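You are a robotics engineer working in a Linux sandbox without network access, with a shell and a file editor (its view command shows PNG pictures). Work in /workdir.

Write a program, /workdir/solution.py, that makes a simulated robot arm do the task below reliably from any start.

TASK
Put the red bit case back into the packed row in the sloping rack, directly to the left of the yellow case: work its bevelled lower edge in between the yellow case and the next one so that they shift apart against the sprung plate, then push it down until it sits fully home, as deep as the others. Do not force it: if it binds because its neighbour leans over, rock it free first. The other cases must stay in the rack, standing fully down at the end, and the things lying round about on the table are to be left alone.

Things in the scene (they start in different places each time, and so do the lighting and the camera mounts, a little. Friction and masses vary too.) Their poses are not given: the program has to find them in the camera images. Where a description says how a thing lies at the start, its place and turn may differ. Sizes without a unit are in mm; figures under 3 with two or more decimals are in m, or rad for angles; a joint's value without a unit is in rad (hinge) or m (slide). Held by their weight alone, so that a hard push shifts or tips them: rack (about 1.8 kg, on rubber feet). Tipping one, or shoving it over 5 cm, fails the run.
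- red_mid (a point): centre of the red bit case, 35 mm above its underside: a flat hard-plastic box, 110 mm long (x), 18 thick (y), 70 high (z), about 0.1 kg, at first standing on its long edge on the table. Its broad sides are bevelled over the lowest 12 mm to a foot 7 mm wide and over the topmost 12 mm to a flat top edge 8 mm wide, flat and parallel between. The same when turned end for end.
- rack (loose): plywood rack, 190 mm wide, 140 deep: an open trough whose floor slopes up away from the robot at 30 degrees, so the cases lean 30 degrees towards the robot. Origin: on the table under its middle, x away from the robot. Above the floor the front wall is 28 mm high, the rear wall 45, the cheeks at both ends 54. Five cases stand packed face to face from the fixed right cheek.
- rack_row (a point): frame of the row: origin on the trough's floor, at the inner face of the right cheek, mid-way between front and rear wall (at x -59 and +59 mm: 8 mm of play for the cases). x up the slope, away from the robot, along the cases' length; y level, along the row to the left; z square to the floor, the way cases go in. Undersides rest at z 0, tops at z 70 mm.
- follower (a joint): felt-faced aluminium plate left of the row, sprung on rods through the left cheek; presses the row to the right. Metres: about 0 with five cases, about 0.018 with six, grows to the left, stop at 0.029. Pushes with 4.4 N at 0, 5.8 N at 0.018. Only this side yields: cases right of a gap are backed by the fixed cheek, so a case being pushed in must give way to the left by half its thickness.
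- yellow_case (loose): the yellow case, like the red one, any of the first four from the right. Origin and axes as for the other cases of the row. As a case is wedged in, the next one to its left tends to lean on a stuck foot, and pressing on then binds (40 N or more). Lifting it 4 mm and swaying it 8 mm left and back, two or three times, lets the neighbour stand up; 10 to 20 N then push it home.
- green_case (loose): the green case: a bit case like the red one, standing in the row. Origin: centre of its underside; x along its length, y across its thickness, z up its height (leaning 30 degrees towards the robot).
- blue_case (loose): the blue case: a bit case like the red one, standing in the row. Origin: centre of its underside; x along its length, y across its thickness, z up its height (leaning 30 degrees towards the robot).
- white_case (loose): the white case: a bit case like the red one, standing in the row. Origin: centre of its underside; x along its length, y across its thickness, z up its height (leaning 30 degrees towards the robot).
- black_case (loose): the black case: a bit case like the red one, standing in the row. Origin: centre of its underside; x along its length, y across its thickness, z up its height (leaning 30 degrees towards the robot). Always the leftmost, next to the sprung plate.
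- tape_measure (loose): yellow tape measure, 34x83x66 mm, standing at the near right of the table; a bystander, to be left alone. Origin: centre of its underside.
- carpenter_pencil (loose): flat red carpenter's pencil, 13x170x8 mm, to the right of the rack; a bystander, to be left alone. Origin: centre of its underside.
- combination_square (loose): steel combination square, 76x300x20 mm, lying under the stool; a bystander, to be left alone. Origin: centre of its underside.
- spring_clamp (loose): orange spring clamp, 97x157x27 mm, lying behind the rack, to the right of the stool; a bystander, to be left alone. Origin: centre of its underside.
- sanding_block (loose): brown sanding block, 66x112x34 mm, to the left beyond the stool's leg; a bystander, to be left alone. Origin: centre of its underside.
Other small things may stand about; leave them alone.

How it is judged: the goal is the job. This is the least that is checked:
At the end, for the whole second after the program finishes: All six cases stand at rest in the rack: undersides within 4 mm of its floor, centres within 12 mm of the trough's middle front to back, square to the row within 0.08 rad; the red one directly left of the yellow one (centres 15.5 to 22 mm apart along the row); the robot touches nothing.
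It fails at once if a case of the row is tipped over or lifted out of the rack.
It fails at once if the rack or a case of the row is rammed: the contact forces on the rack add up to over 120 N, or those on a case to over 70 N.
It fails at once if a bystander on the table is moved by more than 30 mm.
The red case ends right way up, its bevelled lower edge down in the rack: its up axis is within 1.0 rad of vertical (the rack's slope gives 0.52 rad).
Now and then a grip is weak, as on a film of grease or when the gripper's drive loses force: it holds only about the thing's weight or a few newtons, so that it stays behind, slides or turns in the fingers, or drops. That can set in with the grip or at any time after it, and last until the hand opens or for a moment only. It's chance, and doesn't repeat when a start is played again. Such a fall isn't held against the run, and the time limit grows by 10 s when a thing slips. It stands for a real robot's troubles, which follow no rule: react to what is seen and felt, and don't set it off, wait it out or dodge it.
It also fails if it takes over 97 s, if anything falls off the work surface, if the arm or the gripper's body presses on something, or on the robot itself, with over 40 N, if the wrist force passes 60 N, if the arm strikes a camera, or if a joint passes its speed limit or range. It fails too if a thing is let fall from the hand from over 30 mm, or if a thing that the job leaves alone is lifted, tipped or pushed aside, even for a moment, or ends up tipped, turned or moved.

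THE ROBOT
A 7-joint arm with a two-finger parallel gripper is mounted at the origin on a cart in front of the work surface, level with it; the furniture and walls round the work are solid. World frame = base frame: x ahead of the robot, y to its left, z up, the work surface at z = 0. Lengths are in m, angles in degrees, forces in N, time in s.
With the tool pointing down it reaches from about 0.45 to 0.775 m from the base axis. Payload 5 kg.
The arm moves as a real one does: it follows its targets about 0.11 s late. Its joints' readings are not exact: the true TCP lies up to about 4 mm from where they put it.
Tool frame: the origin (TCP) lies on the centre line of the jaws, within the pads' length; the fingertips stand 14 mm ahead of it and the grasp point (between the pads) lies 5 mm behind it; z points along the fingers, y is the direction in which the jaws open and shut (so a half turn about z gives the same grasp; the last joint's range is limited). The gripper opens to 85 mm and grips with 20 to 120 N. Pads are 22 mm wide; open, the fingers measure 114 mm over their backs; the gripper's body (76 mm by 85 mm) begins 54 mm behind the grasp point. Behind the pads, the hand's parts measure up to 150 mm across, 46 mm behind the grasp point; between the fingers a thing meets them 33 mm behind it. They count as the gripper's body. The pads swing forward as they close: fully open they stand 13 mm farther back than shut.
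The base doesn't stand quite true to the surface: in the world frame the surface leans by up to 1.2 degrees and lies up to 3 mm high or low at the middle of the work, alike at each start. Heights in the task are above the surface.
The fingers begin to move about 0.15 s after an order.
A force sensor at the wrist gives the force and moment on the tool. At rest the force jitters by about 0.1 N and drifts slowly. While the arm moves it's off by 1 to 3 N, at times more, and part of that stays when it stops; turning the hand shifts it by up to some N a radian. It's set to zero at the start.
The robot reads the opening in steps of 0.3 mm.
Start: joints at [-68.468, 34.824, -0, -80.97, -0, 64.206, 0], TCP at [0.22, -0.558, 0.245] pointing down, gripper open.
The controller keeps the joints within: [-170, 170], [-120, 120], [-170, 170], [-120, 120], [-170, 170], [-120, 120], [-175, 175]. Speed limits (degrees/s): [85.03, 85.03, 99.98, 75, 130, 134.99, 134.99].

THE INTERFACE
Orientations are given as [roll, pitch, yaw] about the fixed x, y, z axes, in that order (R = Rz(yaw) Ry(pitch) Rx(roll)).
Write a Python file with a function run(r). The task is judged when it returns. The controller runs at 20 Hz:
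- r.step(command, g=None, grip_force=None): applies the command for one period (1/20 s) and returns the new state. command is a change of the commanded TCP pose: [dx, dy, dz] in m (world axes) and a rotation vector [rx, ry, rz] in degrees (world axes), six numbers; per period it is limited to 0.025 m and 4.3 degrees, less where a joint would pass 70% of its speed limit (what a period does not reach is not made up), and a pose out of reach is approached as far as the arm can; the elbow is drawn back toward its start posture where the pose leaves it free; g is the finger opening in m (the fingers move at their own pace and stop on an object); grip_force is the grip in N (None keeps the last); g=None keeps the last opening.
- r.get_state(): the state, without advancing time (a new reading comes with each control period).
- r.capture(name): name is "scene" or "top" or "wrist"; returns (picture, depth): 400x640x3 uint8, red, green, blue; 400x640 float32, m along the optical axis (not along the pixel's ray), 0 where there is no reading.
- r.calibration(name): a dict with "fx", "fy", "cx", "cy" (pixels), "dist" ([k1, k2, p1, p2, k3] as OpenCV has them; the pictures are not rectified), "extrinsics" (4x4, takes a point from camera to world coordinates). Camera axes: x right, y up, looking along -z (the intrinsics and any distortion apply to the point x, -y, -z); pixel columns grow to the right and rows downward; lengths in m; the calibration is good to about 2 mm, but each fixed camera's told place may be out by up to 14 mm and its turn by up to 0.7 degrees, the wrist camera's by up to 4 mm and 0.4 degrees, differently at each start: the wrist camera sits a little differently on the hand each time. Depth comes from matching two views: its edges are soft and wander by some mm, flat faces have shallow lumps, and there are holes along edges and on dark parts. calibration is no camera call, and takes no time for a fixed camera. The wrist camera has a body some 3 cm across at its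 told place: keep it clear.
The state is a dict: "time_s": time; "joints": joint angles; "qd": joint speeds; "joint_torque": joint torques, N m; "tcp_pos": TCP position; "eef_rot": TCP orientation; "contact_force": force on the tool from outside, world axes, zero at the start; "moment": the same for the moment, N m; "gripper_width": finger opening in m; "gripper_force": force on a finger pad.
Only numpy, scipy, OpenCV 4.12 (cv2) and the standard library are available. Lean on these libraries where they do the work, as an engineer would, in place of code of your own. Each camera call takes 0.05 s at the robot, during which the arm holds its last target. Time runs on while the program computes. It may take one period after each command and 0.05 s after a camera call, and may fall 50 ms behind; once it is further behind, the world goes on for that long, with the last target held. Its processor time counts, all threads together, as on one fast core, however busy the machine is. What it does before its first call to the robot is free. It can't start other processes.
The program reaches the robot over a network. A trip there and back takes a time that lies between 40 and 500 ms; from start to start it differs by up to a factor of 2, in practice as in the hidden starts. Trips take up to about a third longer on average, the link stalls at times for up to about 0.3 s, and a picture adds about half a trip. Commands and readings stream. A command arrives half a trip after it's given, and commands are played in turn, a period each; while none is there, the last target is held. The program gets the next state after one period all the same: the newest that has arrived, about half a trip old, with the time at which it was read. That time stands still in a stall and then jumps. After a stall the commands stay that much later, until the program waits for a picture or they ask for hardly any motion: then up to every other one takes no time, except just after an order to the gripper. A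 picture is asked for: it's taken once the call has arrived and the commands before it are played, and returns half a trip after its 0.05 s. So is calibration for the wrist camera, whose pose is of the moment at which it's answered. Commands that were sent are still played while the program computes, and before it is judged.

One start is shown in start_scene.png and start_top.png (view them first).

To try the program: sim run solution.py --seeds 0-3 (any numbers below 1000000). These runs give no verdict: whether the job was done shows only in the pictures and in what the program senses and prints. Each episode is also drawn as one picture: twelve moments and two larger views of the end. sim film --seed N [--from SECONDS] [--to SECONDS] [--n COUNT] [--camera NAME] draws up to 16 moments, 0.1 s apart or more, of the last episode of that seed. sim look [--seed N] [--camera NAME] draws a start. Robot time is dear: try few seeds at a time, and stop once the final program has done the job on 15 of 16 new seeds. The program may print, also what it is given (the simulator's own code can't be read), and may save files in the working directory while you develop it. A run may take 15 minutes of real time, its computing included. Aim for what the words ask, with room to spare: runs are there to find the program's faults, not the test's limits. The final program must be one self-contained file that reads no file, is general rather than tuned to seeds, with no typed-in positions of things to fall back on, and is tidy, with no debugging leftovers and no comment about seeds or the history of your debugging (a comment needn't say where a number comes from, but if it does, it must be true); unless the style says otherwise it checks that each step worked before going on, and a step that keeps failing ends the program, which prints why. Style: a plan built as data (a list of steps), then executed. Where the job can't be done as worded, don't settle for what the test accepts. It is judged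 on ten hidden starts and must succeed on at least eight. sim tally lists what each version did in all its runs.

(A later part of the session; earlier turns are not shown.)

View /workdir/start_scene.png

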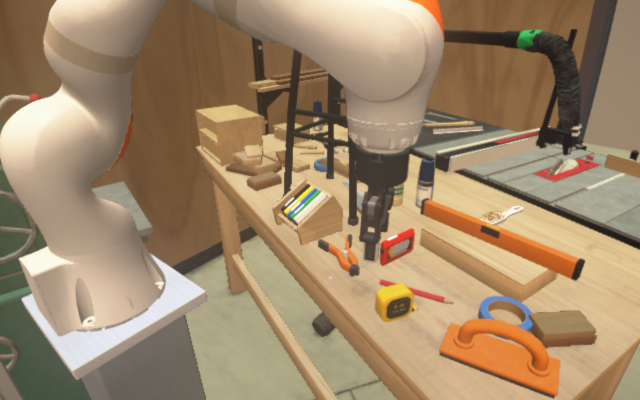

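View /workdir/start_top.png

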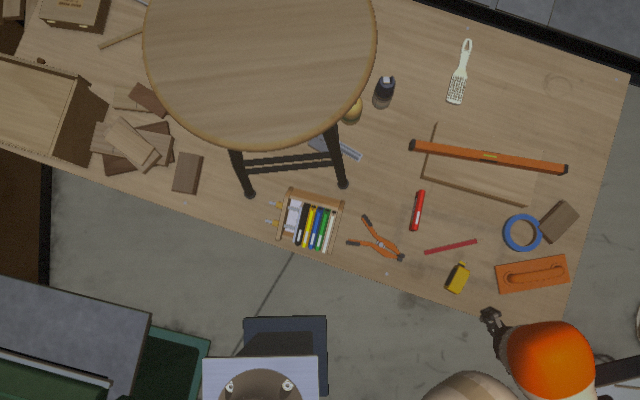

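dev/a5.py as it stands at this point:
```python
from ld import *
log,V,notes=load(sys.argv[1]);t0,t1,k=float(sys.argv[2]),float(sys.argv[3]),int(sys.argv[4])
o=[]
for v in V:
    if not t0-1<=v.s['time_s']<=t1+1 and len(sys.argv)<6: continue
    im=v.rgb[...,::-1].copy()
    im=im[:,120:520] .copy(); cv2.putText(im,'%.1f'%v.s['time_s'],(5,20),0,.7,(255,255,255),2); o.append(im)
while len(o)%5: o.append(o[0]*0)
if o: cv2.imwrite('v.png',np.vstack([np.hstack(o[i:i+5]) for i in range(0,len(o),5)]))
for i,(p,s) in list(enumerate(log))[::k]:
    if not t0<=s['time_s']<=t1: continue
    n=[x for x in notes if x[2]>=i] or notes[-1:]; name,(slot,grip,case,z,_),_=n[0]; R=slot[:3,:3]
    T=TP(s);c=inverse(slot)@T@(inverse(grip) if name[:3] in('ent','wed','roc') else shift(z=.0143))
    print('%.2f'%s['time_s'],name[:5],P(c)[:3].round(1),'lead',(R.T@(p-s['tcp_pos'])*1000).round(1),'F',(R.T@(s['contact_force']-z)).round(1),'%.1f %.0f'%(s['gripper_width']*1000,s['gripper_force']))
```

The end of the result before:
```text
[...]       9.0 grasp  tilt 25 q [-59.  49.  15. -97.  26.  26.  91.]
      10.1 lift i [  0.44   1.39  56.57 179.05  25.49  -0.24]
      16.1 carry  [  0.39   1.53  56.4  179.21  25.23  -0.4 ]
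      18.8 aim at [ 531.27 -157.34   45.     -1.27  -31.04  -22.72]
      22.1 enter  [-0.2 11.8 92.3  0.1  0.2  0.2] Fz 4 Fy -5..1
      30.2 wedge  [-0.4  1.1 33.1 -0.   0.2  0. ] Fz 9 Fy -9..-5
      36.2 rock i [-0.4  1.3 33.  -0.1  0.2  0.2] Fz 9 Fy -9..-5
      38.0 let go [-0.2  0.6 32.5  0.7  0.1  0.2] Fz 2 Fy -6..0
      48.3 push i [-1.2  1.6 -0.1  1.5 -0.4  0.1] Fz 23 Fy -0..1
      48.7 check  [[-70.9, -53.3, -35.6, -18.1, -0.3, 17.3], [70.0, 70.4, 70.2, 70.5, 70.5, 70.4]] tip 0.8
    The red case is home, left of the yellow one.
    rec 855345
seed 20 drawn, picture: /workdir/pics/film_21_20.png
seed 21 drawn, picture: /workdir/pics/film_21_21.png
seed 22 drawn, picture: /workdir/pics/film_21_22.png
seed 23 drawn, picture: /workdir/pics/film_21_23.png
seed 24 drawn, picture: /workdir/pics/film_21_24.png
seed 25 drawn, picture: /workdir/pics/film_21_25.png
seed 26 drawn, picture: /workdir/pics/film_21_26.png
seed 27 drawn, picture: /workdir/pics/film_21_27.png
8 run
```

```bash
cd /workdir/dev; python3 a5.py 588142 30 33 3; cp v.png v0.png; python3 a5.py 262288 35 37.5 2; python3 a5.py 493025 29 37 4;python3 a5.py 493025 42.5 55 3; python3 a5.py 493025 29 64 1000
```

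View /workdir/dev/v.png

View /workdir/dev/v0.png

```text
30.13 wedge [ 0.3  3.2 39.3] lead [ 0.2  0.6 -1.3] F [ 0.  -8.9  9.2] 15.8 80
30.13 wedge [ 0.3  3.2 39.3] lead [ 0.2  0.6 -1.6] F [ 0.  -8.9  9.2] 15.8 80
30.44 wedge [ 0.2  3.2 38.5] lead [ 0.2  0.6 -1.4] F [-0.  -9.3  9.7] 15.8 80
30.58 wedge [ 0.2  3.2 38. ] lead [ 0.2  0.6 -1.2] F [-0.  -9.2  9.5] 15.8 80
30.74 wedge [ 0.1  3.2 37.1] lead [ 0.2  0.6 -1. ] F [-0.1 -9.6  9.8] 15.8 80
30.89 wedge [ 0.1  3.2 36.5] lead [ 0.2  0.6 -1. ] F [ 0.2 -9.7 10. ] 15.8 80
31.03 wedge [ 0.1  3.2 35.9] lead [ 0.2  0.7 -1.4] F [-0.2 -9.9  9.9] 15.8 80
31.18 wedge [ 0.2  3.1 35.2] lead [ 0.2  0.7 -1.4] F [-0.1 -9.9 10.3] 15.8 80
31.33 wedge [ 0.1  3.1 34.6] lead [ 0.2  0.7 -1.3] F [  0.1 -10.2  10.8] 15.8 80
31.49 wedge [ 0.1  3.  33.9] lead [ 0.2  0.7 -1.3] F [ -0.1 -10.4  11.2] 15.8 80
31.63 wedge [ 0.1  3.1 33.3] lead [ 0.2  0.7 -1.4] F [  0.2 -10.6  11.8] 15.8 80
31.79 wedge [ 0.   3.  32.6] lead [ 0.3  0.8 -0.7] F [  0.1 -11.3  12.5] 15.8 80
32.21 rock  [-0.2  1.1 32. ] lead [0.3 0.8 0.2] F [  0.2 -11.8  13.9] 15.8 81
32.35 rock  [-0.2  1.2 32.1] lead [0.3 0.8 2. ] F [ -0.9 -10.8   7.9] 15.8 80
32.50 rock  [-0.1  1.5 33.1] lead [0.1 0.5 2.4] F [-0.3 -5.9  0.2] 15.8 79
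32.65 rock  [ 0.   1.6 34.9] lead [0.  1.8 0.8] F [-0.2 -5.2  0.3] 15.8 79
32.81 rock  [ 0.   2.1 35.6] lead [0.1 2.8 0.1] F [-0.2 -6.  -0.1] 15.8 79
32.96 rock  [ 0.   4.  35.7] lead [ 0.1  2.4 -0. ] F [-0.2 -7.  -0.2] 15.8 79
35.06 push  [-10.9   1.7  92.5] lead [ 0.1  0.  -1.3] F [-0.1 -0.5 11.1] -0.0 6
35.16 push  [-10.9   1.6  92.1] lead [ 0.1  0.1 -1.1] F [-0.1 -0.4 11.6] -0.0 6
35.24 push  [-10.9   1.6  91.6] lead [ 0.1  0.1 -1.3] F [ 0.  -0.4 11.6] -0.0 6
35.36 push  [-10.9   1.7  91. ] lead [ 0.2  0.  -1.4] F [-0.3 -0.4 12.3] -0.0 6
35.45 push  [-10.8   1.7  90.5] lead [ 0.1  0.1 -1.2] F [-0.6 -0.4 12.2] -0.0 6
35.56 push  [-10.9   1.7  90. ] lead [ 0.2  0.  -1.3] F [-0.3 -0.4 12.6] -0.0 6
35.65 push  [-10.9   1.7  89.6] lead [ 0.2  0.  -1.2] F [-0.5 -0.5 12.9] -0.0 6
35.74 push  [-10.9   1.7  89. ] lead [ 0.2  0.1 -1.3] F [-0.6 -0.6 12.8] -0.0 7
35.85 push  [-10.9   1.7  88.5] lead [ 0.2  0.  -1.5] F [-0.2 -0.6 13.7] -0.0 7
35.94 push  [-10.9   1.6  88. ] lead [ 0.2  0.1 -1.3] F [-0.1 -0.8 15.1] -0.0 7
36.06 push  [-10.9   1.7  87.4] lead [ 0.2  0.  -1.3] F [-0.  -0.6 20.9] -0.0 11
36.16 push  [-11.    1.6  87. ] lead [ 0.2  0.1 -1. ] F [-0.2 -0.8 21.9] -0.0 11
36.26 push  [-11.    1.6  86.5] lead [ 0.3  0.1 -0.8] F [-0.1 -0.7 23.1] -0.0 12
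36.36 push  [-11.    1.7  86.3] lead [ 0.3  0.1 -0.5] F [-0.3 -0.7 23.2] -0.0 12
36.45 push  [-11.    1.7  86.1] lead [ 0.2  0.1 -0.3] F [-0.  -0.6 22.4] -0.0 11
36.56 push  [-10.9   1.7  86.1] lead [0.2 0.1 0.3] F [-0.  -0.7 23.6] -0.0 12
36.64 push  [-11.    1.7  86.1] lead [0.2 0.  3.4] F [-0.  -0.6 23.5] -0.0 12
36.75 push  [-10.9   1.7  86.7] lead [0.2 0.1 7.2] F [-1.3 -1.4  5.7] -0.0 3
36.86 push  [-10.7   1.7  89.6] lead [ 0.  -0.   6.2] F [-0.  -0.1 -0.8] 0.0 0
36.96 push  [-10.7   1.7  93.4] lead [ 0.  -0.4  4.1] F [ 0.3 -0.2  0.4] 0.0 0
37.06 push  [-10.7   1.7  95.6] lead [ 0.1 -1.2  5.5] F [ 0.1 -0.1 -0.2] 0.0 0
37.15 push  [-10.7   1.3  97.4] lead [ 0.3 -1.3  5.5] F [ 0.2  0.2 -0.3] 0.0 0
37.24 push  [-10.6   0.6 100.3] lead [ 0.1 -0.6  2.6] F [-0.   0.4  0. ] 0.0 0
37.24 push  [-10.6   0.6 100.3] lead [ 0.1 -0.6  2.6] F [-0.   0.4  0. ] 0.0 0
37.45 push  [-10.4  -0.  102.8] lead [-0.  0.  0.] F [ 0.2  0.1 -0. ] 0.0 0
29.07 wedge [-0.1  1.1 37.3] lead [ 0.1  0.6 -1.2] F [  0.1 -10.1  12.4] 16.1 80
29.25 wedge [-0.2  1.1 36.5] lead [ 0.1  0.7 -1.3] F [  0.3 -10.2  12.5] 16.1 80
29.47 wedge [-0.3  1.  35.6] lead [ 0.2  0.7 -1. ] F [  0.3 -10.1  12.3] 16.1 80
29.67 wedge [-0.3  1.  34.8] lead [ 0.2  0.7 -1.2] F [  0.4 -11.2  14.2] 16.1 81
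30.10 wedge [-0.3  0.9 33.8] lead [ 0.1  0.8 -0. ] F [  0.4 -12.4  16.8] 16.1 81
30.30 rock  [-0.3  1.1 33.9] lead [0.2 0.8 2.4] F [ -0.6 -10.4   6.7] 16.1 80
30.49 rock  [-0.   1.5 35.9] lead [0.  1.2 1.6] F [ 0.2 -5.7 -0.3] 16.1 79
30.69 rock  [-0.1  2.  37.4] lead [0.  2.9 0. ] F [ 0.2 -5.8 -0.4] 16.1 79
30.90 rock  [-0.   4.2 37.4] lead [0.  2.8 0. ] F [ 0.3 -7.1 -0.4] 16.1 79
31.10 rock  [-0.   6.1 37.4] lead [-0.   2.4  0. ] F [ 0.3 -6.8 -0.4] 16.1 79
31.19 rock  [-0.   6.6 37.5] lead [-0.   2.6 -0. ] F [ 0.2 -7.6 -0.4] 16.1 79
31.49 rock  [ 0.   8.7 37.4] lead [-0.   1.2  0. ] F [ 0.4 -7.3 -0.5] 16.1 79
31.68 rock  [ 0.   9.4 37.4] lead [-0.1 -1.7  0. ] F [ 0.4 -7.3 -0.5] 16.1 79
31.89 rock  [-0.   8.1 37.4] lead [-0.  -4.8 -0. ] F [ 0.4 -4.8  0.5] 16.1 79
32.10 rock  [-0.2  3.9 37.5] lead [ 0.1 -1.2 -0. ] F [-0.5 -5.4  4.3] 16.1 79
32.29 rock  [-0.2  1.9 37.6] lead [ 0.1  2.9 -0.1] F [-0.3 -6.4  4.9] 16.1 79
32.49 rock  [-0.1  4.2 37.5] lead [ 0.   2.1 -0.1] F [ 0.2 -5.5  3.7] 16.1 79
32.70 rock  [-0.1  5.4 37.5] lead [ 0.   2.4 -0. ] F [ 0.2 -6.1  2.3] 16.1 79
32.88 rock  [-0.   7.  37.5] lead [-0.   2.2 -0. ] F [ 0.5 -5.7  0.8] 16.1 79
33.09 rock  [-0.   8.7 37.5] lead [-0.  1. -0.] F [ 0.6 -6.3 -0. ] 16.1 79
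33.29 rock  [-0.   9.2 37.4] lead [ 0.  -2.6  0. ] F [ 0.2 -6.5 -0.3] 16.1 79
33.50 rock  [-0.1  6.5 37.5] lead [ 0.  -3.9 -0. ] F [ 0.1 -4.5  2.9] 16.1 79
33.69 rock  [-0.2  2.6 37.5] lead [ 0.1  0.8 -0.1] F [-0.3 -5.5  5. ] 16.1 79
33.89 rock  [-0.1  2.6 37.5] lead [ 0.1  2.2 -0.1] F [-0.1 -6.2  4.9] 16.1 79
34.09 rock  [-0.1  4.4 37.5] lead [ 0.   2.6 -0.1] F [-0.1 -5.9  3.5] 16.1 79
34.29 rock  [-0.1  6.5 37.5] lead [ 0.1  2.7 -0. ] F [ 0.5 -6.2  1.3] 16.1 79
34.50 rock  [ 0.   8.4 37.5] lead [-0.   1.6 -0. ] F [ 0.3 -5.8 -0.2] 16.1 79
34.70 rock  [ 0.   9.3 37.4] lead [-0.1 -1.6  0. ] F [ 0.4 -7.2 -0. ] 16.1 79
34.89 rock  [-0.   7.8 37.5] lead [ 0.  -4.5 -0. ] F [ 0.4 -4.9  1.7] 16.1 79
35.08 rock  [-0.2  3.7 37.5] lead [ 0.1 -1.8 -0.4] F [-0.2 -5.4  5. ] 16.1 79
35.29 rock  [-0.1  1.6 37.3] lead [ 0.1  0.3 -1.4] F [-0.1 -5.6  4.9] 16.1 79
35.50 rock  [-0.1  1.5 36.2] lead [ 0.1  0.4 -1.2] F [ 0.2 -6.   5.4] 16.1 79
35.68 rock  [-0.1  1.5 35.3] lead [ 0.1  0.4 -1.2] F [ 0.2 -6.3  5.8] 16.1 79
35.88 rock  [-0.1  1.5 34.4] lead [ 0.1  0.4 -0.9] F [-0.  -6.3  5.9] 16.1 79
36.56 rock  [-0.2  1.5 33.6] lead [ 0.1  0.4 -0.1] F [ 0.1 -6.4  6.3] 16.1 79
36.77 let g [-6.  -1.6 76.6] lead [ 0.1  0.5 -0.1] F [ 0.  -6.5  6.4] 16.1 79
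36.98 let g [-6.  -1.1 76.6] lead [-0.1  0.1  1.1] F [0.5 0.  0.7] 28.1 0
42.58 push  [-10.3   3.2  95.1] lead [ 0.2 -0.  -1.4] F [ 0.1  0.6 14. ] -0.0 7
42.72 push  [-10.3   3.2  94.5] lead [ 0.2 -0.  -1.1] F [ 0.   0.6 14.5] -0.0 7
42.88 push  [-10.3   3.2  93.9] lead [ 0.2 -0.1 -1.4] F [ 0.2  0.5 14.7] -0.0 7
43.02 push  [-10.3   3.2  93.2] lead [ 0.2 -0.  -1.1] F [ 0.1  0.3 15.5] -0.0 8
43.17 push  [-10.3   3.2  92.6] lead [ 0.2 -0.  -1.4] F [ 0.2  0.6 15.6] -0.0 8
43.33 push  [-10.3   3.2  92. ] lead [ 0.2 -0.  -1.1] F [ 0.2  0.5 16.3] -0.0 8
43.48 push  [-10.4   3.1  91.4] lead [ 0.3  0.  -1.2] F [ 0.2  0.7 16.6] -0.0 9
43.62 push  [-10.3   3.2  90.7] lead [ 0.3 -0.  -1.2] F [ 0.4  0.6 17. ] -0.0 9
43.77 push  [-10.4   3.2  90.2] lead [ 0.3 -0.  -1.3] F [ 0.5  0.7 18.8] -0.0 10
43.92 push  [-10.4   3.2  89.7] lead [ 0.3 -0.  -1.4] F [ 0.9  0.9 23.7] -0.0 12
44.07 push  [-10.4   3.2  89.2] lead [ 0.3 -0.  -1. ] F [ 1.5  1.4 31.6] 0.0 16
44.22 push  [-10.4   3.2  88.9] lead [ 0.3 -0.1 -0.6] F [ 2.5  2.  40.3] 0.0 20
44.37 push  [-10.4   3.2  88.9] lead [ 0.3 -0.1  3.1] F [ 2.3  1.9 40.6] 0.0 20
44.52 push  [-10.3   3.2  90. ] lead [ 0.2 -0.1  7.6] F [-1.5 -0.6  6.2] 0.0 3
44.66 push  [-10.1   3.2  94.5] lead [ 0.  -0.8  5.6] F [-0.   0.2  0.3] 0.0 0
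44.82 push  [-10.1   2.9  98.4] lead [ 0.  -2.6  6.8] F [ 0.2  0.3 -0.4] 0.0 0
44.96 push  [-10.1   1.5 102.2] lead [ 0.  -1.5  3.6] F [ 0.7 -0.1 -0.1] 0.0 0
45.10 push  [-10.    0.2 105.4] lead [-0.  -0.2  0.4] F [ 0.3 -0.2  0.2] 0.0 0
45.50 rock  [-4.  -7.6 51.9] lead [-0.   0.1 -0. ] F [ 0.1  1.7 -1.7] 0.0 0
45.65 rock  [-4.1 -7.5 51.9] lead [ 0. -0. -0.] F [ 0.2  1.8 -1.6] 3.4 0
45.81 rock  [-4.1 -7.5 51.9] lead [ 0.  0. -0.] F [ 0.2  1.8 -1.6] 26.7 0
46.17 rock  [-4.1 -7.5 51.9] lead [ 0.1  0.2 -1.3] F [ 0.1  1.8 -1.7] 28.1 0
46.32 rock  [-4.  -7.4 51.5] lead [ 0.6  1.  -6.2] F [ 0.2  1.8 -1.4] 28.1 0
46.36 rock  [-4.  -7.4 51.1] lead [  1.4   2.4 -13.7] F [ 0.1  1.6 -1.1] 28.1 0
46.62 rock  [-3.4 -6.3 45.1] lead [  1.5   2.7 -15.5] F [-0.3  1.7 -0.5] 28.1 0
46.76 rock  [-2.8 -5.4 39.5] lead [  1.7   3.  -17.3] F [-0.4  2.2 -1.3] 28.1 0
46.92 rock  [-2.  -3.9 31.2] lead [  1.3   2.3 -13. ] F [ 0.2  1.2 -2. ] 28.1 0
47.08 rock  [-1.3 -2.5 23.3] lead [ 0.6  1.  -5.5] F [ 0.   1.7 -2. ] 28.1 0
47.22 rock  [-0.8 -1.8 19. ] lead [ 0.1  0.2 -1.2] F [ 0.1  1.6 -1.8] 28.1 0
47.37 rock  [-0.8 -1.7 17.9] lead [ 0.1  0.1 -0.1] F [ 0.2 -0.  -0.1] 28.1 1
47.52 rock  [-0.7 -1.7 17.9] lead [ 0.   0.1 -0.1] F [-0.1  0.  -0. ] 28.1 1
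47.67 rock  [-0.7 -1.7 17.9] lead [ 0.   0.1 -0.1] F [-0.1 -0.1  0.2] 28.1 1
47.83 rock  [-0.8 -1.8 17.9] lead [ 0.1  0.2 -0. ] F [ 0.5 -5.3  2.9] 25.5 3
47.98 rock  [-0.7 -2.  17.9] lead [ 0.1  0.4 -0.1] F [ 0.5 -4.   2.4] 14.1 78
48.12 rock  [-0.7 -2.  17.9] lead [ 0.   0.4 -0.1] F [ 0.5 -3.9  2.4] 14.1 78
48.27 rock  [-0.7 -2.  17.9] lead [ 0.   0.4 -0.1] F [ 0.3 -4.   2.5] 14.1 78
48.67 rock  [-0.7 -2.  17.9] lead [0.  0.4 0.5] F [ 0.4 -4.   2.4] 14.1 78
48.82 rock  [-0.8 -2.  18.1] lead [0.1 0.4 2.5] F [-0.5 -3.6 -3.7] 14.1 78
48.95 rock  [-0.7 -2.  19.5] lead [0.1 0.3 2.3] F [-0.4 -3.4 -4. ] 14.1 78
49.11 rock  [-0.7 -2.  21.3] lead [0.  2.5 0.5] F [-0.4 -4.  -4. ] 14.1 78
49.26 rock  [-0.6 -1.1 21.8] lead [-0.   2.4  0. ] F [-0.1 -5.  -4.3] 14.1 78
49.39 rock  [-0.7  0.6 21.8] lead [0.  2.9 0. ] F [-0.2 -4.6 -4.6] 14.1 78
49.55 rock  [-0.6  1.7 21.8] lead [-0.   2.5  0. ] F [ 0.  -5.1 -4.7] 14.1 78
49.72 rock  [-0.6  3.4 21.8] lead [-0.   2.3  0. ] F [ 0.  -4.8 -4.5] 14.1 78
49.86 rock  [-0.7  4.7 21.8] lead [-0.   1.7  0. ] F [ 0.3 -4.7 -4.7] 14.1 78
50.02 rock  [-0.6  5.8 21.8] lead [-0.  -0.7  0. ] F [ 0.2 -5.  -4.5] 14.1 78
50.17 rock  [-0.6  5.5 21.8] lead [-0.  -3.7  0. ] F [ 0.2 -4.1 -4.3] 14.1 78
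50.29 rock  [-0.6  3.8 21.8] lead [-0.  -4.8  0. ] F [ 0.3 -4.  -4. ] 14.1 78
50.46 rock  [-0.7  0.1 21.8] lead [ 0. -1.  0.] F [-0.1 -3.6 -3.4] 14.1 78
50.62 rock  [-0.7 -1.7 21.8] lead [0. 3. 0.] F [-0.3 -4.2 -3.3] 14.1 78
50.75 rock  [-0.7 -0.6 21.8] lead [0.1 2.6 0. ] F [-0.3 -6.1 -2.7] 14.1 79
50.90 rock  [-0.7  0.7 21.8] lead [0.  2.7 0. ] F [-0.1 -5.9 -2.9] 14.1 79
51.07 rock  [-0.7  1.9 21.8] lead [0.  2.3 0. ] F [ 0.2 -5.8 -3. ] 14.1 79
51.22 rock  [-0.6  3.3 21.8] lead [-0.   2.4 -0. ] F [ 0.1 -5.6 -3.3] 14.1 79
51.37 rock  [-0.7  4.6 21.8] lead [0.  1.7 0. ] F [ 0.2 -5.2 -3.5] 14.1 79
51.38 rock  [-0.6  4.8 21.8] lead [-0.   0.2  0. ] F [ 0.4 -5.1 -3.5] 14.1 78
51.67 rock  [-0.7  5.8 21.8] lead [-0.  -4.1  0. ] F [ 0.1 -5.4 -3.8] 14.1 78
51.82 rock  [-0.6  4.8 21.8] lead [-0.  -5.8  0. ] F [ 0.1 -4.  -3.9] 14.1 78
51.97 rock  [-0.7  1.9 21.8] lead [ 0.  -2.8  0. ] F [-0.1 -3.6 -3.7] 14.1 78
52.12 rock  [-0.8 -0.9 21.8] lead [0.1 2.2 0. ] F [-0.  -3.8 -3.5] 14.1 78
52.24 rock  [-0.7 -1.6 21.8] lead [0.  3.6 0. ] F [-0.1 -4.7 -3.6] 14.1 78
52.41 rock  [-0.7  0.3 21.8] lead [0.  2.4 0. ] F [ 0.1 -5.7 -3. ] 14.1 79
52.55 rock  [-0.7  1.5 21.8] lead [0.  2.7 0. ] F [ 0.2 -6.1 -3.2] 14.1 79
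52.63 rock  [-0.7  2.3 21.8] lead [0.  2.7 0. ] F [ 0.2 -6.2 -3. ] 14.1 79
52.87 rock  [-0.7  3.9 21.8] lead [0.  2.5 0. ] F [ 0.2 -5.9 -3.4] 14.1 79
53.01 rock  [-0.7  5.  21.8] lead [0.  1.2 0. ] F [ 0.2 -6.  -3.7] 14.1 79
53.15 rock  [-0.7  5.8 21.8] lead [-0.  -1.7  0. ] F [ 0.2 -5.4 -3.7] 14.1 78
53.30 rock  [-0.7  4.9 21.8] lead [ 0.  -4.3  0. ] F [ 0.2 -3.9 -4.2] 14.1 78
53.43 rock  [-0.7  2.5 21.8] lead [ 0.  -3.9  0. ] F [-0.1 -3.4 -3.9] 14.1 78
53.43 rock  [-0.7  2.5 21.8] lead [ 0.  -4.1 -0.6] F [-0.1 -3.4 -3.9] 14.1 78
53.76 rock  [-0.7 -1.4 21.8] lead [ 0.  -0.3 -1.5] F [-0.1 -3.7 -3.6] 14.1 78
53.92 rock  [-0.7 -1.9 21.7] lead [ 0.   0.3 -1.4] F [ 0.2 -3.6  1.2] 14.1 79
54.06 rock  [-0.8 -2.  21. ] lead [ 0.1  0.4 -1.3] F [-0. -4.  3.] 14.1 79
54.21 rock  [-0.9 -2.  20.4] lead [ 0.2  0.4 -1.3] F [-0.1 -4.4  3.3] 14.1 79
54.35 rock  [-0.8 -2.1 19.8] lead [ 0.1  0.5 -1.4] F [-0.1 -4.5  3.7] 14.1 79
54.52 rock  [-0.9 -2.1 19. ] lead [ 0.2  0.5 -1.2] F [-0.2 -5.   4.2] 14.1 79
54.66 rock  [-0.9 -2.  18.5] lead [ 0.2  0.4 -0.6] F [-0.2 -5.3  4.7] 14.1 79
54.39 rock  [-0.9 -2.  19.6] lead [ 0.2  0.4 -1.1] F [-0.  -4.6  3.8] 14.1 79
```

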